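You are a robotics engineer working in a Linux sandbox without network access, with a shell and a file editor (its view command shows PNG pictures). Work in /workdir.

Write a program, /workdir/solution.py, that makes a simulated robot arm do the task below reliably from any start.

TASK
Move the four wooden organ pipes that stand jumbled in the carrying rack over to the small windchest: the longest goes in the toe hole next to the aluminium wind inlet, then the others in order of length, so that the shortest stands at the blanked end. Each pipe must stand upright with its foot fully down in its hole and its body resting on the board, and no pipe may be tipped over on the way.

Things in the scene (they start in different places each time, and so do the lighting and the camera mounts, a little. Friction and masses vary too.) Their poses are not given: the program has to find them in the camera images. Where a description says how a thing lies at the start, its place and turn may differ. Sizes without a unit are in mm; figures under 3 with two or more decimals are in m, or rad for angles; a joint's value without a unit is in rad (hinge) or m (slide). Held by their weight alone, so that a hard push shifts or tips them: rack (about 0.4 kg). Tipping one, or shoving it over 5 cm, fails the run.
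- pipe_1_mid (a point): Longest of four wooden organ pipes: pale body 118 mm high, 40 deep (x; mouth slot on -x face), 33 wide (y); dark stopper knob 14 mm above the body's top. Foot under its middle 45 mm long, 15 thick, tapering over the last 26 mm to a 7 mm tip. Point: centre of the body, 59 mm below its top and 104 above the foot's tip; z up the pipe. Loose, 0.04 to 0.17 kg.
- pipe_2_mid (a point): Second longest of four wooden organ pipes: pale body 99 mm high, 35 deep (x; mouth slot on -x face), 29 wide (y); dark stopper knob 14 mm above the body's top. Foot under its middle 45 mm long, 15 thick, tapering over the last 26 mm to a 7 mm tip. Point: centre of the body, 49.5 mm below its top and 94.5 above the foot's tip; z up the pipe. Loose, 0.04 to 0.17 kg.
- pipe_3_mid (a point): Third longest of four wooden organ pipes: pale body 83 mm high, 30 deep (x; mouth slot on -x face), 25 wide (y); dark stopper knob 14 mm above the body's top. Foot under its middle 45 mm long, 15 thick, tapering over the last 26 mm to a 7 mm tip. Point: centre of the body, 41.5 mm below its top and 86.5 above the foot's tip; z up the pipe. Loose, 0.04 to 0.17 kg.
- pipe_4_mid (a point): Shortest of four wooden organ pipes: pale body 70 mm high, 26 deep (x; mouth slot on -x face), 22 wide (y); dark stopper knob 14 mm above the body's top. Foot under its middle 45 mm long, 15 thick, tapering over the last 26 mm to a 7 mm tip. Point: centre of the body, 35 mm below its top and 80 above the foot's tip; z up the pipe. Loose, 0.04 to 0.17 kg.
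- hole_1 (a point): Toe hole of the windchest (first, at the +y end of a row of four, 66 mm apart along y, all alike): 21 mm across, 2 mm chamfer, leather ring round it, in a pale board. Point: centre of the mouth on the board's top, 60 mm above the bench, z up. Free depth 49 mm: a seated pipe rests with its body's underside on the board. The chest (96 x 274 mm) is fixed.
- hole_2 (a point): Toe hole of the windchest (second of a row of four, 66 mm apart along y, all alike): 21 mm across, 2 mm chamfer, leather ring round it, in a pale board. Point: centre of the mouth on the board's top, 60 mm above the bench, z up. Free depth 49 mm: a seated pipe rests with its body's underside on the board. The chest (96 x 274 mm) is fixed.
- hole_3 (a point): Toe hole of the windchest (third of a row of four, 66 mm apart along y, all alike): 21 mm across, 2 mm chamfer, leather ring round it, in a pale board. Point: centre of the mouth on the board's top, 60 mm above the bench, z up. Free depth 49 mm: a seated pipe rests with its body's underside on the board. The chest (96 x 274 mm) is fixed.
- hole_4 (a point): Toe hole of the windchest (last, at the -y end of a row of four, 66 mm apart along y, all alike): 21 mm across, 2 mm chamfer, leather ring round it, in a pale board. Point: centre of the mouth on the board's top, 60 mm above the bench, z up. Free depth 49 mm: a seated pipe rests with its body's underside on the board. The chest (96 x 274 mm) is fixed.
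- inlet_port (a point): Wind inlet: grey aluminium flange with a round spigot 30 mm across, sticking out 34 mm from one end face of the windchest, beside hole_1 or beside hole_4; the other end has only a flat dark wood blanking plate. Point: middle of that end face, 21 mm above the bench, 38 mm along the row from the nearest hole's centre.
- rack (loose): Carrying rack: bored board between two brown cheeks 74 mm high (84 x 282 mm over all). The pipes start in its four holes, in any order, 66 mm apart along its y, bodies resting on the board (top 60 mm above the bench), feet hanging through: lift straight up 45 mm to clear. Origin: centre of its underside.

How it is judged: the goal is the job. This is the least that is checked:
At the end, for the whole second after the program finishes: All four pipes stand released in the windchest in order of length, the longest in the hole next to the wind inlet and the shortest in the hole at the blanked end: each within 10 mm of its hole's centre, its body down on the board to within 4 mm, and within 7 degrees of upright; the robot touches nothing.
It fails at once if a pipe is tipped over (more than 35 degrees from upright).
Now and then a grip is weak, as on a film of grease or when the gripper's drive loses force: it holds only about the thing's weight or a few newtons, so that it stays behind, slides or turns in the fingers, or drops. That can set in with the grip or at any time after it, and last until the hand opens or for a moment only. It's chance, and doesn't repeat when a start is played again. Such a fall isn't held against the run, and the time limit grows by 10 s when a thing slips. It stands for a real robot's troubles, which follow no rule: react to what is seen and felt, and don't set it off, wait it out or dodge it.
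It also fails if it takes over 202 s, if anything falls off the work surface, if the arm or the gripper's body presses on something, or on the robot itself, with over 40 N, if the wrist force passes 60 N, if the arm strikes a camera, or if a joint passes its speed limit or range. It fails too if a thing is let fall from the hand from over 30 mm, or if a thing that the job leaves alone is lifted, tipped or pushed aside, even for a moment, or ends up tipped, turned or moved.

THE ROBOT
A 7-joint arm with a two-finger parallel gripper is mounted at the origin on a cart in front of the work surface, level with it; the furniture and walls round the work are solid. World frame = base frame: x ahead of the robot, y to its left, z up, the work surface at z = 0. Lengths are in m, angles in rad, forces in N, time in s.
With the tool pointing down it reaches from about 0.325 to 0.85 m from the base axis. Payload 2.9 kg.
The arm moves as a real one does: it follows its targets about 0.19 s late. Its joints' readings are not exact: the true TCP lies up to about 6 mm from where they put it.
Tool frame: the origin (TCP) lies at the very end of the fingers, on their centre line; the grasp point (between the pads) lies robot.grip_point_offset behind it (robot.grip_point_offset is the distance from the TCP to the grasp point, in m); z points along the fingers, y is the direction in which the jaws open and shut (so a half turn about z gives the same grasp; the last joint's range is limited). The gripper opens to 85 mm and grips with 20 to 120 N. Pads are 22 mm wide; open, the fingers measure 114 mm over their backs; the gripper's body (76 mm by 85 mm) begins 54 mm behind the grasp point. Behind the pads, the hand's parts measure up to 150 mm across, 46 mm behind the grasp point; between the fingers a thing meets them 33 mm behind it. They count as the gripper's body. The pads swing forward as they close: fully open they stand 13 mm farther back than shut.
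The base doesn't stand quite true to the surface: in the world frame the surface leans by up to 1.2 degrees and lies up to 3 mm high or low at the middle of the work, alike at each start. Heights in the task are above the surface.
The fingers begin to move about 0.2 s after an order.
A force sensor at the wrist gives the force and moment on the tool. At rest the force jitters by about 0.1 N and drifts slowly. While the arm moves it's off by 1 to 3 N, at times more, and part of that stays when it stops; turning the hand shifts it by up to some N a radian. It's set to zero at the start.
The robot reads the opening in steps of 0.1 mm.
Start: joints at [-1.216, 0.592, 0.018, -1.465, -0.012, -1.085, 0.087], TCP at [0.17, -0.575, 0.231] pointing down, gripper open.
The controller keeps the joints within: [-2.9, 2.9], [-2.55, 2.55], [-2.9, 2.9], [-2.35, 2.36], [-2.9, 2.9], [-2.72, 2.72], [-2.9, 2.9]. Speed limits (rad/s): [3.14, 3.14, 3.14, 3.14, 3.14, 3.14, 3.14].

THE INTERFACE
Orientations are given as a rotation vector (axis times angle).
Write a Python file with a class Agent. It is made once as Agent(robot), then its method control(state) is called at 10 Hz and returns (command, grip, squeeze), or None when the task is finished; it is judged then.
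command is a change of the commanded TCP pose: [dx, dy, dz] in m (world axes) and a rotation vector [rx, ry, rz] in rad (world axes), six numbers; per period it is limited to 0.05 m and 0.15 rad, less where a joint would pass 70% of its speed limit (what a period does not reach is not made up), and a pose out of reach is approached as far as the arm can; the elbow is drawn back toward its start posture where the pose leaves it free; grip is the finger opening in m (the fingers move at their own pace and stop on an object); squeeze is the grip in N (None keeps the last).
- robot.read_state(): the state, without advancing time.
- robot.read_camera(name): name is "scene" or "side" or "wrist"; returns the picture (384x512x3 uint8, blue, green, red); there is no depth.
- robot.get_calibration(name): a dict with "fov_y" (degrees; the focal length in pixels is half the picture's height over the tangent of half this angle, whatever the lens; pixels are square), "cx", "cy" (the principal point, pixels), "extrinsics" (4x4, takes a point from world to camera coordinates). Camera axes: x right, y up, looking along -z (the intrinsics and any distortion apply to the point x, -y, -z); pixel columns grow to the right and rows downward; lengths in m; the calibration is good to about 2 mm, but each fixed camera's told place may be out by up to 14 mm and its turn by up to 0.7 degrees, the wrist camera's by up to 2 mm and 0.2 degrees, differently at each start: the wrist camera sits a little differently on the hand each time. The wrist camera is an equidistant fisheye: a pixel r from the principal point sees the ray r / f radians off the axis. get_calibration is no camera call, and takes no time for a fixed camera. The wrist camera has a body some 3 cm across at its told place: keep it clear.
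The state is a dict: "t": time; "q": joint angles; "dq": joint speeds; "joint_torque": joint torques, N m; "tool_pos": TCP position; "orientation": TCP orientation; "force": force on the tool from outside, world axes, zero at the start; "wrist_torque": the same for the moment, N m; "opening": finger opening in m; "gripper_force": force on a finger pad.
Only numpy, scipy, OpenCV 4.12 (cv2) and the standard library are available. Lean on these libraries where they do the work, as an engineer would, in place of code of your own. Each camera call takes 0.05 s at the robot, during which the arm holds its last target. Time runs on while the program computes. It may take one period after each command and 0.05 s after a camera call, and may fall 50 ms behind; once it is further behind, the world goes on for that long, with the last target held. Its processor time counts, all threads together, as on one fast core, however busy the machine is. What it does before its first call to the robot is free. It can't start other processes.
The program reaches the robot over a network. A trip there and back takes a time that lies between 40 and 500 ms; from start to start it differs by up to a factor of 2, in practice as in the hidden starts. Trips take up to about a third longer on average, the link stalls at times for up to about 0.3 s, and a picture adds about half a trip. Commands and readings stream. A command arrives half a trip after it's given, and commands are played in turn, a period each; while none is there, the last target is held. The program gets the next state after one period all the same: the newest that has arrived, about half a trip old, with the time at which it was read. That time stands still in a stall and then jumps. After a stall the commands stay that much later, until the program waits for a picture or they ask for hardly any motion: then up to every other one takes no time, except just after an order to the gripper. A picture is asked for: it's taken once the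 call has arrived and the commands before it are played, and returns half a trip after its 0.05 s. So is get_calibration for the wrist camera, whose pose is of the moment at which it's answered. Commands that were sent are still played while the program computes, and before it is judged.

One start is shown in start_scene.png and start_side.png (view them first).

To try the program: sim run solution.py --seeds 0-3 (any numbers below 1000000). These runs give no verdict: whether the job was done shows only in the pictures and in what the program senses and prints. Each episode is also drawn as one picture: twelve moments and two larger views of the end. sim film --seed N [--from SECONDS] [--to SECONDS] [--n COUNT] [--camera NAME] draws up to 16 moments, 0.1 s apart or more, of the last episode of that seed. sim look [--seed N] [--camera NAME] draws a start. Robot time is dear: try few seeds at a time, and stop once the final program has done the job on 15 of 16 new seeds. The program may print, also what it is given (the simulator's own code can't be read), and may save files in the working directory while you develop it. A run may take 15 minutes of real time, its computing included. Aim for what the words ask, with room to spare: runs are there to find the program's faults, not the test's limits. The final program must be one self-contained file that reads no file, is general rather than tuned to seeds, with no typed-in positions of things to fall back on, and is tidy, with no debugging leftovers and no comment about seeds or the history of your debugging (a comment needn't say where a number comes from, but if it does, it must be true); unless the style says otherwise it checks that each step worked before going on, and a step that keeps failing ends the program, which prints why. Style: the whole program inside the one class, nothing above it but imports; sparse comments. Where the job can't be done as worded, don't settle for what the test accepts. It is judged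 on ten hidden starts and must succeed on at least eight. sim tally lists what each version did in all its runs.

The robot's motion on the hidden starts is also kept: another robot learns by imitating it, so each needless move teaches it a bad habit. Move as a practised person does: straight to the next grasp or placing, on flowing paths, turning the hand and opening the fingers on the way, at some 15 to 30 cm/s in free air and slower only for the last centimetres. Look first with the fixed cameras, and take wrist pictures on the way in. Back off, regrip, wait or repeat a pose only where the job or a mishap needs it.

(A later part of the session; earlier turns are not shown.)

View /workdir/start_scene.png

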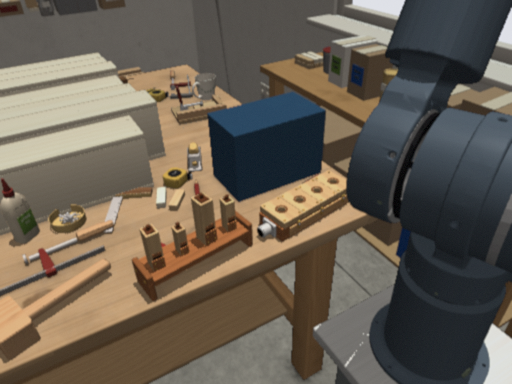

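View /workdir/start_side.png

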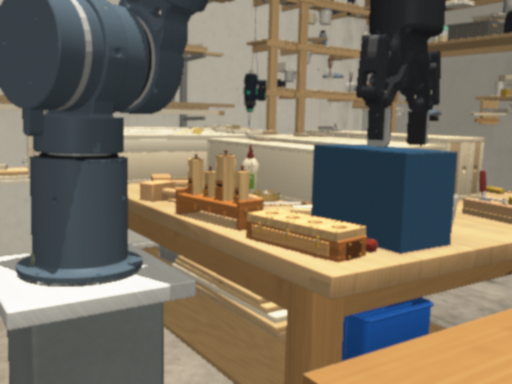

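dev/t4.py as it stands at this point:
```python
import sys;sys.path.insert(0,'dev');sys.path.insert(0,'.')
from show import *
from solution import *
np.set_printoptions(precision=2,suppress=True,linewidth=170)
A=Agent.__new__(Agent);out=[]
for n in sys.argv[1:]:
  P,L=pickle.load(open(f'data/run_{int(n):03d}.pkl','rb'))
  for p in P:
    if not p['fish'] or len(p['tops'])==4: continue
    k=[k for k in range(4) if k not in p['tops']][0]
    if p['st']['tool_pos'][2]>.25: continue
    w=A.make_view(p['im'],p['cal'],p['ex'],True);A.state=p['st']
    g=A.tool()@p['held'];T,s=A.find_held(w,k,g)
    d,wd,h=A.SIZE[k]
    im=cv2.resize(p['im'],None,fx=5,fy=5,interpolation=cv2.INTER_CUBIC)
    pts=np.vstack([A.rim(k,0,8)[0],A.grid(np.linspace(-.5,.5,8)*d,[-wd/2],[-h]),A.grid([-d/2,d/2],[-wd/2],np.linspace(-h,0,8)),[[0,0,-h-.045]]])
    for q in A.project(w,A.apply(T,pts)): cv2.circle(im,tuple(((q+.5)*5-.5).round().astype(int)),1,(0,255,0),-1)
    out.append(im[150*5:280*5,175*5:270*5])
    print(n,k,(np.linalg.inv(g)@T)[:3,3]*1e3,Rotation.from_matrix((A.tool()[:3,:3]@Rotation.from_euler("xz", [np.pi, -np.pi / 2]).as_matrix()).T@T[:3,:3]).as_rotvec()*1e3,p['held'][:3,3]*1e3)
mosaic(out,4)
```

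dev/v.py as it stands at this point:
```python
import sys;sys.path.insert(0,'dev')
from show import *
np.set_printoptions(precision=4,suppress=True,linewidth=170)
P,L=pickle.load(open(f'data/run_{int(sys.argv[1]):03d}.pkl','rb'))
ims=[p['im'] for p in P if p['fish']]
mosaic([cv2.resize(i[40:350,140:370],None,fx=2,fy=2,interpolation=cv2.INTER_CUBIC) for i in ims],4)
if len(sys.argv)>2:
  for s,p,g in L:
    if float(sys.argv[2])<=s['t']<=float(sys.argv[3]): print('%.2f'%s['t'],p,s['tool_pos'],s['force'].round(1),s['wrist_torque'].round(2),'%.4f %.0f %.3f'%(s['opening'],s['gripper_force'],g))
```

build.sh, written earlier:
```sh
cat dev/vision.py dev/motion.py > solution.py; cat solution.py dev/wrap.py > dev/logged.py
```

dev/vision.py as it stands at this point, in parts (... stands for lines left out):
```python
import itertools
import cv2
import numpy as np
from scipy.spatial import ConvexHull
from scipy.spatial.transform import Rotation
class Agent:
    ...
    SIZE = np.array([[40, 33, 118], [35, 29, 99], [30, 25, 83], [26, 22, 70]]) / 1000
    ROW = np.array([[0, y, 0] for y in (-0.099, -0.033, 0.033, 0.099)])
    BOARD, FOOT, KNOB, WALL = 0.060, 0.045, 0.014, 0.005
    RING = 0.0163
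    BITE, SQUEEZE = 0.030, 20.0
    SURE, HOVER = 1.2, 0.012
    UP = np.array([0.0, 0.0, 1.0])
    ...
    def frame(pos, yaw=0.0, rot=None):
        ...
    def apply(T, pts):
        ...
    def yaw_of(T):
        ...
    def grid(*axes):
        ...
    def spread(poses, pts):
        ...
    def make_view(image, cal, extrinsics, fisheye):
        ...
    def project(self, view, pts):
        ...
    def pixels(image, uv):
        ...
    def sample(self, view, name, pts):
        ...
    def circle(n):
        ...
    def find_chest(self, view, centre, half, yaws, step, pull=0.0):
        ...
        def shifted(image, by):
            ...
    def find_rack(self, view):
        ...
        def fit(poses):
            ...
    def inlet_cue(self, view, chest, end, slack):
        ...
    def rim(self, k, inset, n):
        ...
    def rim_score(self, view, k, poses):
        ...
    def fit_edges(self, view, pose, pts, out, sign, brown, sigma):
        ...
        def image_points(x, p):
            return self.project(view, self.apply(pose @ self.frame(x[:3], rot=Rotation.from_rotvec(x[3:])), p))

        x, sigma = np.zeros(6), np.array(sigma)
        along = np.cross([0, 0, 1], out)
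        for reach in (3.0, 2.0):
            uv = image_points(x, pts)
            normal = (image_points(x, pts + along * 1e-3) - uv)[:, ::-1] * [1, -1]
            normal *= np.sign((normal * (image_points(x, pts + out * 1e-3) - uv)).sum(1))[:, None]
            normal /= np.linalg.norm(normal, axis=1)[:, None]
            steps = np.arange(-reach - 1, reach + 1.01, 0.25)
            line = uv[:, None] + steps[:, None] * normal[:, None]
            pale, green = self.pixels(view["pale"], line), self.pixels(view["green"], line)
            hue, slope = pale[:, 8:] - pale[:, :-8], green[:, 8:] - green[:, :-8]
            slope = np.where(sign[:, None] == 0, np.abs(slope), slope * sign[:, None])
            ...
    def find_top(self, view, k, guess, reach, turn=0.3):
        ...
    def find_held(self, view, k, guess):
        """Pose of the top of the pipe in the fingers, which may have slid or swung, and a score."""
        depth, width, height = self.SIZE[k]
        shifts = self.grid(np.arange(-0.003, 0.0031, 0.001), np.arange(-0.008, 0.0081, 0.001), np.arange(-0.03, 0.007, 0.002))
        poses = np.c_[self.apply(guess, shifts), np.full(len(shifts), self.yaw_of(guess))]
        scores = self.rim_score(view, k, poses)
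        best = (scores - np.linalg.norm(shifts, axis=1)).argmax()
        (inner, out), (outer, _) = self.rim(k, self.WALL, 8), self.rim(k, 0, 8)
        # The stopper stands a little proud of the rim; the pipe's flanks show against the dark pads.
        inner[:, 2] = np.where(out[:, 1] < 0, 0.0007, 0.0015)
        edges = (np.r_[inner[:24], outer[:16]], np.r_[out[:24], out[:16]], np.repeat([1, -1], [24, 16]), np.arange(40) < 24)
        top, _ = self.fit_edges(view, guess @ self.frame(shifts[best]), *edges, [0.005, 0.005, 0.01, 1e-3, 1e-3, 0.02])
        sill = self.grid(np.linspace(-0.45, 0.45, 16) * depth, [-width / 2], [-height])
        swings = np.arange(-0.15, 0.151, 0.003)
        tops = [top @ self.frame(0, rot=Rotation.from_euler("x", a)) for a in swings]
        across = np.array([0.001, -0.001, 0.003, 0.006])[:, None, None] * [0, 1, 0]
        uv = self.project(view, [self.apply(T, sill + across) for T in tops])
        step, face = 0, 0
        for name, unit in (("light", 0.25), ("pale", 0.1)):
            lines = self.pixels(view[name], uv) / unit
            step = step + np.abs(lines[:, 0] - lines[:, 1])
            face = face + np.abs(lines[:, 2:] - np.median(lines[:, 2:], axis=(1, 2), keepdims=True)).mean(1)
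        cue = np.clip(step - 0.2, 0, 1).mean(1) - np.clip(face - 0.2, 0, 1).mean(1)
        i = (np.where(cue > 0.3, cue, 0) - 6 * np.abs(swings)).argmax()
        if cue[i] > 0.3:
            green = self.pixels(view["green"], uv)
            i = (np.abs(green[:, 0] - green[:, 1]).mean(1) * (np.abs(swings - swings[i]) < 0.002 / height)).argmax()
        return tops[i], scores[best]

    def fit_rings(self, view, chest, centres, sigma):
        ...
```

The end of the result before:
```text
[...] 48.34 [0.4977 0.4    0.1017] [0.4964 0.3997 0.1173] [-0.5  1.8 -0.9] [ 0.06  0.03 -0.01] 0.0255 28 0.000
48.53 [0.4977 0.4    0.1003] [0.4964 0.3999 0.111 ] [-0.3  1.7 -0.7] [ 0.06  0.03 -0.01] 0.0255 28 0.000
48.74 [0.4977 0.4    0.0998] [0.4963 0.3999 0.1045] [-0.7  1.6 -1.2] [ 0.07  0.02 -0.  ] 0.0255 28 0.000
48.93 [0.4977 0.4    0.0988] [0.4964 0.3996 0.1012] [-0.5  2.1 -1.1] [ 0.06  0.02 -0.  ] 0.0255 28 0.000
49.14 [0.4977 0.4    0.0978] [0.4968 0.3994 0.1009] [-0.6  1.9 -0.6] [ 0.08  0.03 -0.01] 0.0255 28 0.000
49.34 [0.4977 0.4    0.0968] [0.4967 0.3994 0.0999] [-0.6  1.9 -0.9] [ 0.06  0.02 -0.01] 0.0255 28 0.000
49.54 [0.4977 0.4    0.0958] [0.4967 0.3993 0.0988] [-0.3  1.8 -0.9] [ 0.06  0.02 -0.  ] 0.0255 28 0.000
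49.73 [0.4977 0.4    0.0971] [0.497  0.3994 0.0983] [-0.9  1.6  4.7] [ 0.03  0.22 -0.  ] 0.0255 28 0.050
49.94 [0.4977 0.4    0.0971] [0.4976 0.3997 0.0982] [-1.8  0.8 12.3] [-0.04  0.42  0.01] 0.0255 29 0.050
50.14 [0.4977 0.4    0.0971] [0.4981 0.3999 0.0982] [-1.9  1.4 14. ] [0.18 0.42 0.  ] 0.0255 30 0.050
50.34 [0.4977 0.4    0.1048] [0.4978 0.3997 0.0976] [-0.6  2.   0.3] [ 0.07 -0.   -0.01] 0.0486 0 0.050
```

```bash
cd /workdir; python3 - <<'E'
s=open('dev/vision.py').read()
s=s.replace('''            hue, slope = pale[:, 8:] - pale[:, :-8], green[:, 8:] - green[:, :-8]
''','''            pale = np.pad(pale, ((0, 0), (4, 4)), "edge")
            hue, slope = pale[:, 16:] - pale[:, :-16], green[:, 8:] - green[:, :-8]
''')
s=s.replace('[0.005, 0.005, 0.01, 1e-3, 1e-3, 0.02])','[0.002, 0.001, 0.003, 1e-3, 1e-3, 0.02])')
open('dev/vision.py','w').write(s)
s=open('dev/motion.py').read()
a=s.index('    def load(')
s=s[:a]+'''    def pushed(self, base, limit):
        return self.state["force"][2] - base > limit

    def lost(self, k):
        return self.state["opening"] < self.SIZE[k, 0] - 0.005

    def weak(self):
        return self.state["gripper_force"] < 0.4 * self.SQUEEZE

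    def release(self, k):
        self.grip = self.SIZE[k, 0] + 0.024
        if not (yield from self.until(self.hold(30), lambda: self.state["opening"] > self.SIZE[k, 0] + 0.005)):
            raise RuntimeError("the fingers do not open")

    def yield_to_contact(self):
        """Take back the targets that ran ahead of a blocked hand."""
        height = self.state["tool_pos"][2] + 0.0003
        while height > self.pos[2] + 1e-6:
            yield self.pos + self.UP * min(height - self.pos[2], 0.03), self.rot

    def look_over(self, k, clearance):
        hover = self.tops[k][:3, 3] + self.UP * clearance
        yield from self.follow(self.route(self.pos, hover, 0, 0.09), 0.28,
                               self.hand(hover, self.yaw_of(self.tops[k])), (0.15, 0.95))
        yield from self.hold(2)
        return self.look("wrist")

    def approach(self, k):
        """Come over pipe k in the rack and measure it, putting right a mistaken order of the pipes."""
        for _ in range(5):
            view = yield from self.look_over(k, 0.05 if self.found else 0.075)
            here = self.slots[k]
            for j in sorted(self.slots, key=lambda j: abs(self.slots[j] - here)):
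                guess = self.in_rack(k, self.slots[j])
                top, score = self.find_top(view, k, guess, 0.03)
                print('top', k, j, top[:3, 3] - guess[:3, 3], 'z %.4f yaw %.2f score %.2f' % (top[2, 3] - self.SIZE[k, 2], self.yaw_of(top) - self.yaw_of(self.rack), score))#D
                if score > self.SURE:
                    self.rack[:3, 3] += top[:3, 3] - guess[:3, 3]
                    if not self.found:
                        self.chest[2, 3] = self.rack[2, 3]
                    break
            else:
                j = min(self.slots, key=lambda j: (self.slots[j] - here - 1) % 4)
            self.slots[k], self.slots[j] = self.slots[j], here
            self.tops.update({i: self.in_rack(i, slot) for i, slot in self.slots.items()})
            if score > self.SURE and j == k:
                self.tops[k] = top
                return
        raise RuntimeError(f"pipe {k + 1} stands neither in the rack nor in its hole")

    def grasp(self, k):
        """Take pipe k by the top of its body, jaws across the row; tell whether it is held."""
        top, base = self.tops[k], self.state["force"][2]
        goal = top[:3, 3] - self.UP * self.BITE + self.pos - self.state["tool_pos"]
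        descent = self.follow(goal + np.outer([self.BITE + 0.025, 0.01, 0], self.UP), np.array([0.15, 0.15, 0.06]),
                              self.hand(goal, self.yaw_of(top)), (0, 0.6), 0.3)
        if (yield from self.until(descent, lambda: self.pushed(base, 10))):
            yield from self.yield_to_contact()
            return False
        self.grip = 0.0
        # Easing up offsets the pads' forward swing as they close.
        closing = ((goal + self.UP * np.clip(0.0005 * (i - 1), 0, 0.001), self.rot) for i in range(25))
        yield from self.until(closing, lambda: not self.weak() or self.lost(k))
        print('grip %.4f %.1f' % (self.state['opening'], self.state['gripper_force']), self.state['force'], top[:3,3]-self.state['tool_pos'])#D
        if self.weak() or self.lost(k) or self.state["opening"] > self.SIZE[k, 0] + 0.006:
            yield from self.release(k)
            return False
        self.held = np.linalg.inv(self.tool()) @ self.tops.pop(k)
        self.held[:3, :3] = Rotation.from_euler("xz", [np.pi, -np.pi / 2]).as_matrix()
        self.held[1, 3] = 0
        return True

    def seated(self, k):
        """Tool position and orientation at which the held pipe stands in its hole."""
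        hole = self.apply(self.chest, self.holes[k])
        rot = self.hand(hole, self.yaw_of(self.chest))
        # A slight tilt is the bench's own lean; only what goes beyond it is taken out.
        tilt = np.cross(rot.apply(self.held[:3, 2]), self.UP)
        rot = Rotation.from_rotvec(tilt * max(0, 1 - 0.025 / (np.linalg.norm(tilt) + 1e-9))) * rot
        foot = rot.apply(self.apply(self.held, -self.UP * (self.SIZE[k, 2] + 0.015)))
        return hole - self.UP * 0.015 - foot + self.slack, rot

    def carry(self, k):
        """Lift pipe k clear and bring its tip just over its hole; tell whether it got there."""
        start, start_rot = self.pos, self.rot
        floor = self.apply(self.tool() @ self.held, -self.UP * self.SIZE[k, 2])[2]
        pos, rot = self.seated(k)
        hover = pos + self.UP * (self.FOOT + (self.HOVER if self.found else 0.1))
        path = self.route(start + self.UP * (self.FOOT + 0.045), hover + self.UP * (0.04 if self.found else 0),
                          self.SIZE[k, 2] + self.FOOT - self.BITE, 0.06)
        path = np.vstack([start + self.UP * 0.01, path, hover])
        steps = self.follow(path, np.r_[0.06, np.full(len(path) - 2, 0.25), 0.12], rot, (0.25, 0.85))

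        def slipping():
            return self.lost(k) or (self.weak() and np.hypot(*(self.pos - start)[:2]) < 0.003)

        if (yield from self.until(itertools.chain(steps, self.hold(2)), slipping)):
            print('ALARM', self.state['t'], self.state['opening'], self.state['gripper_force'], self.pos - start)#D
            yield from self.brake()
            yield from self.put_back(k, start, start_rot, floor)
            return False
        if self.found:
            return True
        if not self.aim(k, 0.2):
            return False
        pos, rot = self.seated(k)
        yield from self.follow(pos + np.outer([self.FOOT + 0.045, self.FOOT + self.HOVER], self.UP),
                               np.array([0.15, 0.12]), rot, (0, 0.7), 0.3)
        yield from self.hold(2)
        return True

    def put_back(self, k, start, rot, floor):
        """Set a weakly held pipe down where it was lifted, if it is still in the hand."""
        if (yield from self.until(self.hold(2), lambda: self.lost(k))):
            return
        top, score = self.find_held(self.look("wrist"), k, self.tool() @ self.held)
        print('put back', score, self.state['opening'], self.state['gripper_force'], top[:3,3]-(self.tool() @ self.held)[:3,3])#D
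        if score > 0.6 and not self.lost(k):
            drop = top[2, 3] - self.SIZE[k, 2] - floor
            yield from self.lower(k, np.r_[start[:2], self.pos[2] - drop], rot, 0.005)
            yield from self.release(k)

    def aim(self, k, reach):
        """Measure the held pipe and its hole in one picture; tell whether the pipe is still held."""
        for _ in range(3):
            view = self.look("wrist")
            if self.lost(k):
                return False
            top, score = self.find_held(view, k, self.tool() @ self.held)
            guess = self.tool() @ self.held#D
            print('held', top[:3, 3] - guess[:3, 3], Rotation.from_matrix(guess[:3,:3].T@top[:3,:3]).as_rotvec()[0].round(3), round(score,2), end=' ')#D
            self.mask_pipes(view, {**self.tops, k: top})
            chest, _ = self.find_chest(view, self.chest[:3, 3], (0.04 + reach / 4, 0.13 + reach / 2),
                                       [self.yaw_of(self.chest)], 0.0015, 0.3 / reach)
            chest, counts = self.fit_rings(view, chest, self.holes, [0.01, 0.01, 0.003, 1e-4, 1e-4, 0.03])
            print('chest', chest[:3, 3] - self.chest[:3, 3], 'dyaw %.3f' % (self.yaw_of(chest) - self.yaw_of(self.chest)), counts)#D
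            if score > 0.6 and counts.sum() >= 7:
                break
        else:
            raise RuntimeError(f"pipe {k + 1} and its hole cannot be made out")
        # Height and direction need two rings; a single one only places its own hole.
        several = (counts > 16).sum() > 1
        if self.sounded or not several:
            chest[2, 3] = self.chest[2, 3]
        own, count = self.fit_rings(view, chest, self.holes[k:k + 1], [0.003, 0.003, 1e-5, 1e-5, 1e-5, 1e-5])
        hole = self.found[k] = self.apply(own if count[0] >= 7 else chest, self.holes[k])
        yaw = self.yaw_of(chest if several else self.chest)
        if k > 0 and not several:
            dx, dy, _ = (hole - self.found[0]) * np.sign(self.holes[k, 1] - self.holes[0, 1])
            yaw = np.arctan2(-dx, dy)
        self.chest = self.frame(hole, yaw) @ self.frame(-self.holes[k])
        self.held = np.linalg.inv(self.tool()) @ top
        self.slack = self.pos - self.state["tool_pos"]
        print('   hole', hole, count, 'move', self.seated(k)[0] - self.pos)#D
        return True

    def lower(self, k, pos, rot, doubt):
        """Go down towards pos, creeping once within doubt of it; how far above it the pipe met something, or None."""
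        base, offset = self.state["force"][2], self.pos[2] - self.state["tool_pos"][2]
        tq, f0 = self.state["wrist_torque"], self.state['force']#D
        heights = np.minimum([self.FOOT + 0.005, 0.024, 0.008, doubt], self.pos[2] - pos[2])
        steps = self.follow(pos + np.outer(heights, self.UP), np.array([0.04, 0.05, 0.035, 0.025]), rot, (0, 0.4), 0.3)
        creep = ((pos + self.UP * dz, rot) for dz in np.arange(heights[-1], -0.009, -0.0005))
        stopped = yield from self.until(itertools.chain(steps, creep), lambda: self.pushed(base, 4.5) or self.lost(k))
        short = self.state["tool_pos"][2] + offset - pos[2]
        print('   lower', stopped, 'short %.4f' % short, (self.state['force']-f0).round(1), (self.state["wrist_torque"]-tq).round(2), 'gf %.0f t %.1f' % (self.state['gripper_force'], self.state['t']))#D
        if not stopped or self.lost(k):
            return None
        if short < 0.008:
            self.grip = self.SIZE[k, 0] + 0.024
        yield from self.yield_to_contact()
        return short

    def seat(self, k):
        """Lower the held pipe into its hole and let go; tell whether it was felt to rest on the board."""
        for _ in range(3):
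            if not self.aim(k, 0.03):
                return False
            short = yield from self.lower(k, *self.seated(k), 0.003 if self.sounded else 0.005)
            if short is None or short < 0.008:
                felt = short is not None and short > -0.006
                if felt:
                    self.chest[2, 3] += short * (0.5 if self.sounded else 1)
                    self.sounded = True
                yield from self.release(k)
                return felt
            yield from self.follow([self.pos + self.UP * max(self.FOOT + self.HOVER - short, 0.01)], 0.1, blend=0.3)
            yield from self.hold(2)
        raise RuntimeError(f"pipe {k + 1} does not go into its hole")

    def check(self, view, k):
        """Pose of pipe k's top if it shows near its hole, and whether it is down in that hole."""
        top, score = self.find_top(view, k, self.in_chest(k), 0.02)
        error = top[:3, 3] - self.in_chest(k)[:3, 3]
        print('check', k, error, round(score, 2))#D
        if score < 1.0:
            return None, False
        return top, np.hypot(*error[:2]) < 0.008 and error[2] < 0.006

    def transfer(self, k):
        """Bring pipe k to its hole, from the rack or from wherever a slip has left it standing."""
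        for _ in range(6):
            self.grip = np.clip(self.grip, self.SIZE[k, 0] + 0.024, self.SIZE[k, 0] + 0.03)
            if k in self.slots:
                yield from self.approach(k)
            else:
                top, down = self.check((yield from self.look_over(k, 0.06)), k)
                if down:
                    return
                if top is None:
                    raise RuntimeError(f"pipe {k + 1} has fallen beside its hole")
                self.tops[k] = top
            if not (yield from self.grasp(k)):
                continue
            done = (yield from self.carry(k)) and (yield from self.seat(k))
            if k not in self.slots or np.hypot(*(self.pos - self.in_chest(k)[:3, 3])[:2]) < 0.04:
                self.slots.pop(k, None)
            self.tops[k] = self.in_rack(k, self.slots[k]) if k in self.slots else self.in_chest(k)
            if done:
                return
            print(f"Pipe {k + 1} slipped or was not felt to seat; looking for it.")
        raise RuntimeError(f"pipe {k + 1} could not be brought to its hole")

    def run(self):
        self.survey()
        doubtful = range(4)
        for _ in range(2):
            for k in doubtful:
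                yield from self.transfer(k)
            yield from self.follow(self.route(self.pos, self.apply(self.chest, [0, 0.05, 0.24]), 0, 0.09), 0.25)
            yield from self.hold(2)
            view = self.look("wrist")
            doubtful = [k for k in range(4) if not self.check(view, k)[1]]
            if not doubtful:
                print("All four pipes stand in the windchest.")
                return
        raise RuntimeError(f"pipes {[k + 1 for k in doubtful]} are not seen to stand in their holes")
'''
open('dev/motion.py','w').write(s)
E
sh dev/build.sh; python3 dev/t4.py 5 6; sim run dev/logged.py --seeds 5,8,12,14
```

```text
5 0 [ 0.1   0.4  -0.33] [15.05 -0.04  0.74] [  0.1    0.59 -29.75]
5 1 [-0.45 -1.72  4.68] [ 6.   -0.01 -1.2 ] [  1.51   0.   -31.3 ]
5 2 [-0.35 -2.47  0.36] [15.01 -0.    0.22] [  2.22   0.   -29.82]
5 3 [-0.48 -4.77  3.49] [45.   -0.02 -0.92] [  2.39   0.   -29.88]
6 0 [ 0.09  0.35 -0.42] [12.05 -0.02  2.15] [  0.62   1.85 -27.98]
6 1 [-2.38 -0.09  0.1 ] [30.01 -0.01 -2.88] [ -1.85   0.   -29.85]
6 2 [-1.74  1.   -1.1 ] [24.01 -0.01 -1.38] [ -2.38   0.   -31.09]
6 3 [-1.64 -0.32 -0.14] [12.   -0.01 -1.89] [ -1.6    0.   -30.08]
seed 5: ran (64.98 s, 0.72 s of it while the program computed)
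  peaks (forces smoothed over 0.04 s; joint_speed as a share of its limit): {'wrist_N': 36.53, 'joint_speed': 0.33}
  printed:
    survey 0.99 0.95 0.98 [2 1 3 0] [ 0.477 -0.087  0.06 ] [0.486 0.294 0.06 ]
    data/run_009.pkl
    top 0 0 [-0.0132  0.0051 -0.004 ] z 0.0560 yaw 0.00 score 1.91
    grip 0.0398 25.3 [2.1912 0.1827 1.6298] [-0.0001  0.0021  0.0306]
    held [-0.0034 -0.0032  0.002 ] 0.018 0.94 chest [-0.0116 -0.003  -0.002 ] dyaw -0.029 [27 32 31 19]
       hole [0.4922 0.0051 0.0541] [27] move [-0.0048 -0.0036 -0.1504]
    held [-0.0001 -0.0001  0.0001] -0.003 0.94 chest [0.0002 0.0009 0.0013] dyaw -0.000 [11 31 29  0]
       hole [0.4926 0.0059 0.0554] [11] move [ 0.0004  0.0028 -0.0552]
       lower True short 0.0015 [-1.4 -1.9  7. ] [-0.53  0.41  0.01] gf 20 t 15.5
    top 1 1 [ 0.0015 -0.0037 -0.0005] z 0.0555 yaw 0.02 score 1.84
    grip 0.0349 25.3 [ 1.6444 -0.1061  1.2399] [ 0.0002 -0.0026  0.0299]
    held [-0.0032 -0.0021  0.0028] 0.018 0.97 chest [ 0.0003  0.0006 -0.0019] dyaw -0.000 [ 0 14 31 30]
       hole [ 0.4746 -0.0577  0.0569] [15] move [ 0.0024 -0.0006 -0.0604]
       lower True short -0.0001 [-0.9  0.8  9.5] [ 0.25  0.48 -0.  ] gf 25 t 26.9
    top 2 2 [-0.0036 -0.0041  0.0018] z 0.0573 yaw 0.08 score 1.80
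    grip 0.0299 26.0 [ 1.5101 -0.1973  1.2933] [ 0.0008 -0.0035  0.0302]
    held [-0.0027 -0.0018 -0.0016] 0.015 0.94 chest [ 0.0005  0.0005 -0.0013] dyaw 0.002 [ 0  0 16 30]
       hole [ 0.457  -0.1212  0.0568] [16] move [ 0.0025  0.0002 -0.0554]
       lower True short -0.0061 [-0.2 -0.   4.6] [0.02 0.08 0.02] gf 32 t 40.4
    Pipe 3 slipped or was not felt to seat; looking for it.
    check 2 [-0.0002 -0.0018  0.001 ] 1.7
    top 3 3 [-0.0043 -0.0058 -0.0019] z 0.0554 yaw 0.01 score 1.77
    grip 0.0257 24.2 [ 2.8069 -0.5209  1.549 ] [ 0.     -0.0037  0.0306]
    ALARM 46.9167 0.02599 3.1894205510616302 [-0.      0.      0.0066]
    put back 0.9003713 0.025651 26.938420236110687 [-0.0033 -0.0021  0.003 ]
       lower True short 0.0035 [-1.1  1.3  9.7] [ 0.31  0.36 -0.04] gf 28 t 49.5
    Pipe 4 slipped or was not felt to seat; looking for it.
    top 3 3 [-0.0008  0.0009 -0.0001] z 0.0553 yaw -0.01 score 1.76
    grip 0.0257 23.3 [ 1.5334 -0.0924  2.0297] [-0.0014 -0.0003  0.0279]
    held [-0.0019  0.0005  0.0004] 0.015 0.87 chest [ 0.0006  0.0002 -0.0006] dyaw 0.000 [ 0  0  0 20]
       hole [ 0.4397 -0.1848  0.0568] [19] move [ 0.0022 -0.0015 -0.0573]
       lower True short -0.0031 [-1.3  2.  11.9] [ 0.57  0.39 -0.01] gf 24 t 60.6
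    check 0 [ 0.0027 -0.002   0.0015] 1.5
    check 1 [ 0.0033 -0.0001  0.0006] 1.69
    check 2 [ 0.0007  0.0002 -0.0036] 1.75
    check 3 [ 0.0007 -0.0003 -0.001 ] 1.69
    All four pipes stand in the windchest.
seed 8: ran (49.81 s, 0.61 s of it while the program computed)
  peaks (forces smoothed over 0.04 s; joint_speed as a share of its limit): {'wrist_N': 26.06, 'joint_speed': 0.25}
  printed:
    survey 0.91 0.82 1.00 [0 3 1 2] [0.495 0.252 0.06 ] [ 0.488 -0.096  0.06 ]
    data/run_010.pkl
    top 0 0 [-0.0203  0.016  -0.0046] z 0.0554 yaw 0.09 score 1.75
    grip 0.0397 22.4 [ 0.1236  0.5485 -1.0792] [-0.0011 -0.0011  0.0295]
    held [-0.0011 -0.0009  0.0003] 0.012 1.0 chest [-0.0238  0.0136  0.0028] dyaw -0.004 [25 26 24 31]
       hole [0.4784 0.3643 0.0582] [25] move [-0.021   0.0132 -0.1436]
    held [-0.     -0.0001  0.    ] 0.0 1.0 chest [-0.0004 -0.003   0.0008] dyaw -0.002 [15 29 28  0]
       hole [0.4782 0.361  0.059 ] [15] move [-0.0007 -0.0033 -0.0561]
       lower True short -0.0010 [-0.4 -3.2  4.8] [-1.    0.18  0.01] gf 23 t 14.6
    top 1 1 [-0.0002 -0.0012  0.0023] z 0.0577 yaw -0.13 score 1.72
    grip 0.0347 23.4 [-1.7144  2.3306 -0.1083] [0.0002 0.0013 0.0316]
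    held [-0.0014 -0.0003  0.0006] 0.015 0.95 chest [0.0006 0.0003 0.0003] dyaw -0.002 [ 0 17 26 30]
       hole [0.4739 0.2953 0.058 ] [17] move [ 0.0016 -0.0015 -0.058 ]
       lower True short 0.0013 [-0.3  0.2  4.8] [ 0.03  0.01 -0.01] gf 24 t 24.6
    top 2 2 [-0.0064 -0.002  -0.0038] z 0.0539 yaw 0.03 score 1.77
    grip 0.0297 25.8 [-1.0961  1.2003 -0.7063] [-0.0027 -0.0001  0.0312]
    held [-0.0012  0.0016  0.0035] 0.027 0.9 chest [0.0003 0.0002 0.0003] dyaw 0.002 [ 0  0 23 29]
       hole [0.4691 0.2296 0.0587] [23] move [ 0.0011 -0.0045 -0.0606]
       lower True short 0.0003 [-3.1  0.9 12.2] [0.23 0.64 0.01] gf 27 t 35.6
    top 3 3 [-0.007   0.0023 -0.0002] z 0.0537 yaw -0.10 score 1.68
    grip 0.0257 24.0 [-1.7174  2.1354  0.9203] [-0.0001  0.0011  0.0306]
    held [-0.0006  0.0014  0.0016] 0.012 0.89 chest [ 0.0004 -0.0008  0.0009] dyaw -0.000 [ 0  0  0 23]
       hole [0.4646 0.1632 0.0588] [23] move [ 0.0009 -0.0017 -0.0585]
       lower True short -0.0027 [-1.7  0.1  8.2] [0.02 0.44 0.  ] gf 25 t 45.8
    check 0 [ 0.0004 -0.0011  0.0012] 1.52
    check 1 [0.0014 0.0011 0.0012] 1.56
    check 2 [ 0.0002 -0.001  -0.0012] 1.75
    check 3 [-0.0017  0.0007 -0.0017] 1.69
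    All four pipes stand in the windchest.
seed 12: ran (53.78 s, 0.54 s of it while the program computed)
  peaks (forces smoothed over 0.04 s; joint_speed as a share of its limit): {'wrist_N': 32.41, 'joint_speed': 0.39}
  printed:
    survey 0.93 0.93 0.94 [0 2 3 1] [ 0.471 -0.087  0.06 ] [0.506 0.276 0.06 ]
    data/run_007.pkl
    top 0 0 [-0.0032  0.0099 -0.0018] z 0.0582 yaw 0.06 score 1.64
    grip 0.0397 24.9 [1.0379 1.7921 2.4406] [0.0004 0.0022 0.0301]
    held [-0.0021 -0.002   0.0003] 0.003 1.0 chest [-0.0022  0.0023  0.0006] dyaw 0.014 [31 32 32 22]
       hole [0.4915 0.0117 0.0588] [31] move [ 0.0001  0.0026 -0.1445]
    held [-0.0002 -0.0003  0.0002] 0.003 1.0 chest [-0.0005  0.0029 -0.0009] dyaw -0.001 [10 32 31  0]
       hole [0.4911 0.0146 0.0579] [10] move [-0.0012  0.0051 -0.0596]
       lower True short -0.0002 [-1.8 -2.9  6.9] [-0.75  0.48  0.  ] gf 24 t 14.2
    top 1 1 [-0.001  -0.0006 -0.0002] z 0.0580 yaw -0.09 score 1.67
    grip 0.0347 25.6 [0.3404 1.3399 1.7135] [-0.0003 -0.0018  0.0301]
    held [-0.0026 -0.0019  0.0023] 0.015 0.97 chest [ 0.0001 -0.0006 -0.0004] dyaw 0.000 [ 0 17 32 32]
       hole [ 0.4759 -0.0504  0.0577] [17] move [ 0.0023 -0.0004 -0.0597]
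       lower True short 0.0014 [-1.4  0.9 12.6] [ 0.26  0.53 -0.01] gf 26 t 25.3
    top 2 2 [-0.0079 -0.0024 -0.0006] z 0.0574 yaw -0.01 score 1.70
    grip 0.0296 25.4 [0.2337 1.364  0.9886] [-0.0004 -0.0017  0.03  ]
    held [-0.0022 -0.0017  0.0013] 0.009 0.94 chest [ 0.0004 -0.0002 -0.0008] dyaw -0.001 [ 0  0 17 32]
       hole [ 0.4609 -0.1152  0.0584] [17] move [ 0.0022  0.0001 -0.0582]
       lower True short -0.0011 [-1.3  0.8  8.7] [ 0.32  0.37 -0.  ] gf 26 t 37.6
    top 3 3 [-0.     -0.0053 -0.0001] z 0.0574 yaw 0.09 score 1.73
    grip 0.0257 24.1 [-0.4249  1.1419  1.8473] [-0.0013 -0.002   0.0302]
    held [-0.0028 -0.0032  0.0027] 0.021 0.91 chest [ 0.0007  0.0002 -0.0003] dyaw -0.000 [ 0  0  0 19]
       hole [ 0.4464 -0.1792  0.0578] [19] move [ 0.0031  0.0015 -0.0596]
       lower True short 0.0003 [-1.3  1.9 11.4] [0.41 0.43 0.  ] gf 25 t 49.5
    check 0 [ 0.0022 -0.0024  0.0012] 1.52
    check 1 [ 0.0035  0.0003 -0.0006] 1.64
    check 2 [ 0.0019 -0.0009 -0.0035] 1.72
    check 3 [ 0.0019 -0.0005 -0.0009] 1.7
    All four pipes stand in the windchest.
seed 14: ran (53.75 s, 0.44 s of it while the program computed)
  peaks (forces smoothed over 0.04 s; joint_speed as a share of its limit): {'wrist_N': 28.61, 'joint_speed': 0.27}
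  printed:
    survey 0.53 0.82 0.93 [1 2 3 0] [ 0.459 -0.075  0.06 ] [0.462 0.282 0.06 ]
    data/run_008.pkl
    top 0 0 [-0.0059 -0.0088 -0.0022] z 0.0578 yaw -0.03 score 1.88
    grip 0.0398 24.8 [0.9864 0.3951 2.5553] [0.0013 0.0017 0.0307]
    held [-0.0025 -0.0017  0.0018] 0.021 0.98 chest [ 0.0046 -0.0147 -0.0019] dyaw 0.025 [32 32 32 15]
       hole [0.4507 0.0085 0.0559] [32] move [ 0.0059 -0.0165 -0.1501]
    held [ 0.      0.0002 -0.0003] -0.003 1.0 chest [0.0004 0.0013 0.0013] dyaw -0.000 [ 9 32 32  0]
       hole [0.4512 0.0098 0.0572] [9] move [ 0.0004  0.0028 -0.0549]
       lower True short 0.0013 [-1.2 -2.4  7.9] [-0.69  0.51 -0.01] gf 21 t 14.5
    top 1 1 [0.0019 0.0025 0.0014] z 0.0592 yaw 0.02 score 1.88
    grip 0.0346 24.8 [-0.0117  0.0456  0.5569] [ 0.0001 -0.0024  0.0298]
    held [-0.0023 -0.003   0.0007] 0.018 0.96 chest [-0.0002 -0.0001 -0.0019] dyaw 0.001 [ 0 15 32 32]
       hole [ 0.4595 -0.0563  0.0585] [15] move [ 0.0022 -0.0002 -0.0583]
       lower True short -0.0002 [-1.5  1.  11.2] [ 0.27  0.59 -0.02] gf 26 t 25.7
    top 2 2 [-0.0053 -0.0008 -0.0003] z 0.0589 yaw -0.10 score 1.73
    grip 0.0296 25.6 [0.0546 0.0794 1.3307] [ 0.0004 -0.0016  0.0297]
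    held [-0.0021 -0.0026  0.0002] 0.018 0.92 chest [ 0.0005  0.0003 -0.0017] dyaw -0.001 [ 0  0 17 32]
       hole [ 0.4685 -0.122   0.0584] [17] move [ 0.0027  0.0005 -0.0567]
       lower True short -0.0017 [-1.1  1.  10.3] [ 0.23  0.44 -0.01] gf 26 t 38.3
    top 3 3 [-0.0033 -0.0005 -0.0022] z 0.0567 yaw 0.13 score 1.66
    grip 0.0257 23.8 [-0.0699 -0.4061 -0.8557] [-0.0006 -0.0014  0.0305]
    held [-0.002  -0.0067  0.0039] 0.027 0.84 chest [0.0002 0.0003 0.    ] dyaw -0.000 [ 0  0  0 19]
       hole [ 0.4771 -0.1872  0.0576] [19] move [ 0.0023  0.0042 -0.0609]
       lower True short 0.0008 [-1.1  1.2 10.3] [ 0.31  0.13 -0.01] gf 25 t 49.6
    check 0 [ 0.0033 -0.0011 -0.    ] 1.65
    check 1 [ 0.0028  0.001  -0.0008] 1.84
    check 2 [ 0.0035  0.     -0.0029] 1.84
    check 3 [0.0022 0.0001 0.0008] 1.78
    All four pipes stand in the windchest.
seed 5 drawn, picture: /workdir/pics/film_15_5.png
seed 8 drawn, picture: /workdir/pics/film_15_8.png
seed 12 drawn, picture: /workdir/pics/film_15_12.png
seed 14 drawn, picture: /workdir/pics/film_15_14.png
4 run
```

```bash
cd /workdir; python3 dev/v.py 9 36.5 41 | cut -c1-130; cat > dev/t5.py <<'E'
import sys,pickle,numpy as np
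np.set_printoptions(precision=1,suppress=True,linewidth=170)
for n in sys.argv[1:]:
  P,L=pickle.load(open(f'data/run_{int(n):03d}.pkl','rb'))
  T=np.array([s['t'] for s,_,_ in L]);X=np.array([s['tool_pos'] for s,_,_ in L]);C=np.array([p for _,p,_ in L]);Q=np.array([s['wrist_torque'] for s,_,_ in L]);F=np.array([s['force'] for s,_,_ in L]);G=np.array([g for _,_,g in L])
  for p in P:
    if not p['fish'] or len(p['tops'])==4 or p['st']['tool_pos'][2]>.25: continue
    i=np.argmax(T>p['st']['t']-1e-6);j=i+np.argmax(G[i:]>0);z=X[j,2]
    sl=p['pos']-p['st']['tool_pos']
    a=i+np.argmax(X[i:,2]<z+.019);b=i+np.argmax(X[i:,2]<z+.002)
    if b<=a: continue
    dq=Q[a:b]-Q[i];m=np.abs(dq[:,:2]).sum(1).argmax()
    print(n,'slack',sl*1e3,'next',(p['pos']-X[i+1])*1e3,'at shoulder',(C[a]-X[a])[:2]*1e3,'err',(X[a]+sl-C[a])[:2]*1e3,'side N',(dq[m,:2]/.3)[::-1]*[-1,1],'fz',(F[a:b,2]-F[i,2]).max().round(1))
E
python3 dev/t5.py 5 6 7 8 9 10
```

```text
36.65 [ 0.4594 -0.1175  0.1633] [ 0.4577 -0.1177  0.1664] [ 1.8 -0.1 -1. ] [-0.   -0.11 -0.03] 0.0296 28 0.000
36.74 [ 0.4605 -0.1175  0.1599] [ 0.4577 -0.1176  0.1663] [ 1.7 -0.1 -1. ] [ 0.   -0.11 -0.03] 0.0296 28 0.000
36.83 [ 0.461  -0.1174  0.1556] [ 0.4575 -0.1176  0.1659] [ 1.8 -0.1 -1. ] [-0.   -0.13 -0.03] 0.0296 28 0.000
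36.95 [ 0.4611 -0.1174  0.1509] [ 0.4572 -0.1175  0.1652] [ 1.7 -0.1 -1. ] [-0.01 -0.1  -0.04] 0.0296 28 0.000
37.05 [ 0.4611 -0.1174  0.1461] [ 0.4576 -0.1174  0.1648] [ 1.7 -0.3 -0.7] [-0.01 -0.1  -0.02] 0.0296 28 0.000
37.15 [ 0.4611 -0.1174  0.1413] [ 0.4585 -0.1172  0.1634] [ 1.8 -0.2 -1. ] [-0.   -0.1  -0.03] 0.0296 28 0.000
37.19 [ 0.4611 -0.1174  0.1367] [ 0.4589 -0.1172  0.1624] [ 1.7 -0.1 -0.7] [-0.   -0.11 -0.03] 0.0296 28 0.000
37.19 [ 0.4611 -0.1174  0.1326] [ 0.4589 -0.1172  0.1624] [ 1.7 -0.1 -0.7] [-0.   -0.11 -0.03] 0.0296 28 0.000
37.44 [ 0.4611 -0.1174  0.129 ] [ 0.4597 -0.1178  0.152 ] [ 1.5 -0.3 -0.7] [-0.   -0.12 -0.03] 0.0296 28 0.000
37.54 [ 0.4611 -0.1174  0.1257] [ 0.4593 -0.1179  0.1478] [ 2.  -0.2 -1.2] [-0.   -0.13 -0.03] 0.0296 28 0.000
37.63 [ 0.4611 -0.1174  0.1223] [ 0.4593 -0.118   0.1464] [ 1.6 -0.2 -1. ] [-0.   -0.1  -0.03] 0.0296 28 0.000
37.75 [ 0.4611 -0.1174  0.1191] [ 0.4604 -0.1183  0.1446] [ 1.9 -0.2 -0.4] [-0.   -0.13 -0.02] 0.0296 28 0.000
37.85 [ 0.4611 -0.1174  0.1163] [ 0.4603 -0.1184  0.1406] [ 1.7 -0.1 -0.9] [ 0.01 -0.12 -0.02] 0.0296 28 0.000
37.94 [ 0.4611 -0.1174  0.1142] [ 0.4598 -0.1186  0.1362] [ 1.7  0.1 -1.4] [ 0.01 -0.11 -0.02] 0.0296 28 0.000
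38.05 [ 0.4611 -0.1174  0.1131] [ 0.4597 -0.1188  0.1318] [ 1.6  0.2 -1. ] [ 0.02 -0.12 -0.03] 0.0296 28 0.000
38.12 [ 0.4611 -0.1174  0.1129] [ 0.4597 -0.1189  0.1295] [ 1.6 -0.1 -1.1] [-0.01 -0.11 -0.02] 0.0296 28 0.000
38.23 [ 0.4611 -0.1174  0.1129] [ 0.4599 -0.1183  0.1255] [ 1.7 -0.3 -0.8] [ 0.02 -0.11 -0.03] 0.0296 28 0.000
38.32 [ 0.4611 -0.1174  0.1124] [ 0.4599 -0.1182  0.1229] [ 2.  -0.4 -1.2] [-0.   -0.11 -0.03] 0.0296 28 0.000
38.43 [ 0.4611 -0.1174  0.1119] [ 0.4599 -0.118   0.1192] [ 2.1 -0.  -1.1] [ 0.   -0.11 -0.03] 0.0296 28 0.000
38.53 [ 0.4611 -0.1174  0.1114] [ 0.4598 -0.118   0.1165] [ 1.7 -0.3 -1.2] [ 0.01 -0.12 -0.03] 0.0296 28 0.000
38.63 [ 0.4611 -0.1174  0.1109] [ 0.4597 -0.1179  0.1146] [ 1.8 -0.1 -1.2] [-0.   -0.11 -0.03] 0.0296 28 0.000
38.74 [ 0.4611 -0.1174  0.1104] [ 0.4597 -0.1179  0.1135] [ 1.7 -0.1 -1.3] [ 0.   -0.11 -0.03] 0.0296 28 0.000
38.84 [ 0.4611 -0.1174  0.1099] [ 0.4599 -0.1178  0.1132] [ 1.7 -0.2 -1.1] [-0.   -0.12 -0.02] 0.0296 28 0.000
38.95 [ 0.4611 -0.1174  0.1094] [ 0.46   -0.1178  0.1128] [ 1.8 -0.1 -1. ] [ 0.   -0.11 -0.02] 0.0296 28 0.000
39.04 [ 0.4611 -0.1174  0.1089] [ 0.46   -0.1178  0.1122] [ 1.8 -0.  -1.2] [-0.   -0.1  -0.03] 0.0296 28 0.000
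39.15 [ 0.4611 -0.1174  0.1084] [ 0.4599 -0.1177  0.1116] [ 1.7 -0.2 -0.9] [ 0.   -0.11 -0.03] 0.0296 28 0.000
39.24 [ 0.4611 -0.1174  0.1079] [ 0.4599 -0.1177  0.1111] [ 1.7  0.1 -0.8] [ 0.01 -0.11 -0.02] 0.0296 28 0.000
39.35 [ 0.4611 -0.1174  0.1074] [ 0.4598 -0.1177  0.1105] [ 1.8 -0.  -1. ] [-0.   -0.11 -0.04] 0.0296 28 0.000
39.45 [ 0.4611 -0.1174  0.1069] [ 0.4598 -0.1177  0.11  ] [ 1.7 -0.2 -1. ] [ 0.02 -0.11 -0.03] 0.0296 28 0.000
39.55 [ 0.4611 -0.1174  0.1064] [ 0.4598 -0.1176  0.1095] [ 1.9  0.  -0.9] [ 0.   -0.12 -0.02] 0.0296 28 0.000
39.64 [ 0.4611 -0.1174  0.1059] [ 0.4598 -0.1176  0.1091] [ 1.7 -0.  -0.9] [-0.   -0.11 -0.03] 0.0296 28 0.000
39.72 [ 0.4611 -0.1174  0.1054] [ 0.4599 -0.1177  0.1089] [1.3 0.2 3. ] [ 0.09  0.05 -0.03] 0.0296 28 0.000
39.82 [ 0.4611 -0.1174  0.1049] [ 0.4599 -0.1177  0.1084] [1.2 0.1 2.7] [ 0.07  0.05 -0.03] 0.0296 29 0.000
39.95 [ 0.4611 -0.1174  0.1044] [ 0.4599 -0.1177  0.1076] [1.3 0.  3. ] [ 0.04  0.02 -0.03] 0.0296 30 0.000
40.05 [ 0.4611 -0.1174  0.1039] [ 0.4599 -0.1177  0.1071] [ 1.4 -0.   3. ] [ 0.02  0.01 -0.02] 0.0296 30 0.000
40.15 [ 0.4611 -0.1174  0.1034] [ 0.4599 -0.1176  0.1066] [ 1.5 -0.1  3.2] [ 0.02  0.   -0.03] 0.0296 31 0.000
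40.25 [ 0.4611 -0.1174  0.1029] [ 0.4599 -0.1176  0.1061] [ 1.6 -0.1  3. ] [ 0.02 -0.01 -0.03] 0.0296 31 0.000
40.33 [ 0.4611 -0.1174  0.1024] [ 0.4599 -0.1176  0.1056] [ 1.5 -0.   3.2] [ 0.02 -0.02 -0.02] 0.0296 32 0.000
40.42 [ 0.4611 -0.1174  0.1055] [ 0.4599 -0.1176  0.1052] [ 1.6 -0.2  3.5] [ 0.02 -0.03 -0.01] 0.0296 32 0.054
40.55 [ 0.4611 -0.1174  0.1055] [ 0.4599 -0.1176  0.1045] [1.9 0.2 3.5] [ 0.02 -0.04 -0.03] 0.0296 33 0.054
40.62 [ 0.4611 -0.1174  0.1055] [ 0.4599 -0.1176  0.1042] [1.9 0.  3.5] [ 0.01 -0.05 -0.02] 0.0296 34 0.054
40.75 [ 0.4611 -0.1174  0.1055] [ 0.4599 -0.1176  0.1035] [1.8 0.1 3.5] [ 0.02 -0.06 -0.01] 0.0296 34 0.054
40.84 [ 0.4611 -0.1174  0.1055] [ 0.4599 -0.1176  0.1031] [ 2.  -0.2  3.4] [ 0.   -0.12 -0.02] 0.0296 35 0.054
40.92 [ 0.4611 -0.1174  0.1055] [ 0.4599 -0.1176  0.1031] [ 1.9 -0.5  1.3] [-0.08 -0.18 -0.01] 0.0296 35 0.054
5 slack [ 1.1  1.  -0.9] next [ 1.1  0.9 -0.7] at shoulder [1.1 0. ] err [-0.   0.9] side N [0.2 3.4] fz 1.2
5 slack [ 1.2 -0.1 -0.7] next [ 1.1 -0.1 -0.5] at shoulder [1.2 0.4] err [-0.1 -0.4] side N [-0.  -0.1] fz 0.3
5 slack [ 1.1  0.6 -0.9] next [ 1.1  0.5 -0.8] at shoulder [1.2 1.2] err [-0.1 -0.6] side N [0.1 0.2] fz 0.2
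5 slack [ 1.1  0.8 -0.9] next [ 1.1  0.6 -0.8] at shoulder [1.  1.3] err [ 0.1 -0.5] side N [0.  0.2] fz 0.3
6 slack [ 0.6  0.7 -1.3] next [ 1.   0.5 -0.7] at shoulder [1.2 0.4] err [-0.6  0.4] side N [0.5 2.4] fz 0.8
6 slack [ 0.9 -0.  -1.3] next [ 1.1  0.2 -0.6] at shoulder [ 1.7 -0.4] err [-0.8  0.3] side N [-0.   0.1] fz 0.1
6 slack [ 1.1 -0.3 -1.2] next [ 1.2 -0.1 -1.1] at shoulder [1.  0.6] err [ 0.1 -0.8] side N [0.1 0.6] fz 0.4
6 slack [ 1.2 -0.4 -1.3] next [ 1.4 -0.2 -0.6] at shoulder [1.4 0.3] err [-0.1 -0.8] side N [-0.   0.1] fz -0.0
7 slack [ 0.7  0.7 -1.3] next [ 0.9  0.4 -1.1] at shoulder [1.2 0.4] err [-0.5  0.3] side N [-0.6 -3. ] fz 1.1
7 slack [ 0.9  0.8 -1.6] next [ 1.1  0.6 -0.8] at shoulder [1.2 0.4] err [-0.3  0.4] side N [-0.   0.1] fz 0.3
7 slack [ 0.8  0.5 -1.5] next [ 1.1  0.4 -0.8] at shoulder [1.1 0.4] err [-0.3  0.1] side N [ 0.1 -0.1] fz 0.1
7 slack [ 0.9  0.5 -1.4] next [ 1.1  0.4 -0.8] at shoulder [1.2 0.5] err [-0.3 -0. ] side N [-0.1 -0. ] fz 0.1
8 slack [ 1.   0.8 -0.8] next [ 1.1  0.5 -0.7] at shoulder [ 1.4 -0. ] err [-0.4  0.8] side N [ 0.3 -2. ] fz 1.1
8 slack [ 0.9  0.3 -1.5] next [ 1.   0.  -1.1] at shoulder [1.1 0.7] err [-0.2 -0.4] side N [0. 0.] fz 0.1
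8 slack [ 1.   0.2 -1. ] next [ 1.   0.2 -0.8] at shoulder [1.1 1.2] err [-0.2 -0.9] side N [0.  0.1] fz 0.4
8 slack [ 0.8 -0.5 -0.9] next [ 0.9 -0.4 -0.7] at shoulder [1.1 0.1] err [-0.3 -0.6] side N [-0.  0.] fz 0.3
9 slack [ 1.1  1.1 -0.8] next [ 1.2  1.2 -0.7] at shoulder [1.2 0.1] err [-0.1  1. ] side N [-0.6 -2.2] fz 1.0
9 slack [ 0.9  0.5 -1.4] next [ 1.   0.2 -1. ] at shoulder [1.1 0.7] err [-0.2 -0.2] side N [0.  0.1] fz 0.2
9 slack [ 0.8  0.2 -1.4] next [ 0.9  0.1 -1.1] at shoulder [1.1 0.8] err [-0.3 -0.5] side N [-0.5  0.3] fz 4.0
9 slack [1.5 0.9 0.1] next [ 1.5  0.5 -0.1] at shoulder [1.5 0.5] err [0.  0.4] side N [0.2 0.8] fz 1.2
9 slack [ 0.9  0.4 -1.3] next [ 0.9  0.2 -0.9] at shoulder [1.2 1.2] err [-0.3 -0.8] side N [-0.  -0.1] fz 0.5
10 slack [ 1.   0.3 -1. ] next [ 1.1  0.4 -1.1] at shoulder [1.2 0.3] err [-0.1  0. ] side N [-0.2 -2.5] fz 1.1
10 slack [ 0.7  0.1 -1.4] next [ 0.9  0.2 -1.1] at shoulder [ 2.5 -2.1] err [-1.9  2.2] side N [ 0.  -0.1] fz 0.2
10 slack [ 0.3 -0.4 -1.4] next [ 0.8 -0.4 -0.7] at shoulder [1.2 0.3] err [-0.9 -0.7] side N [0. 0.] fz -0.0
10 slack [ 0.2  1.  -1.3] next [ 0.5  0.9 -1.1] at shoulder [1.1 0.4] err [-0.9  0.6] side N [0.1 0. ] fz -0.0
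```

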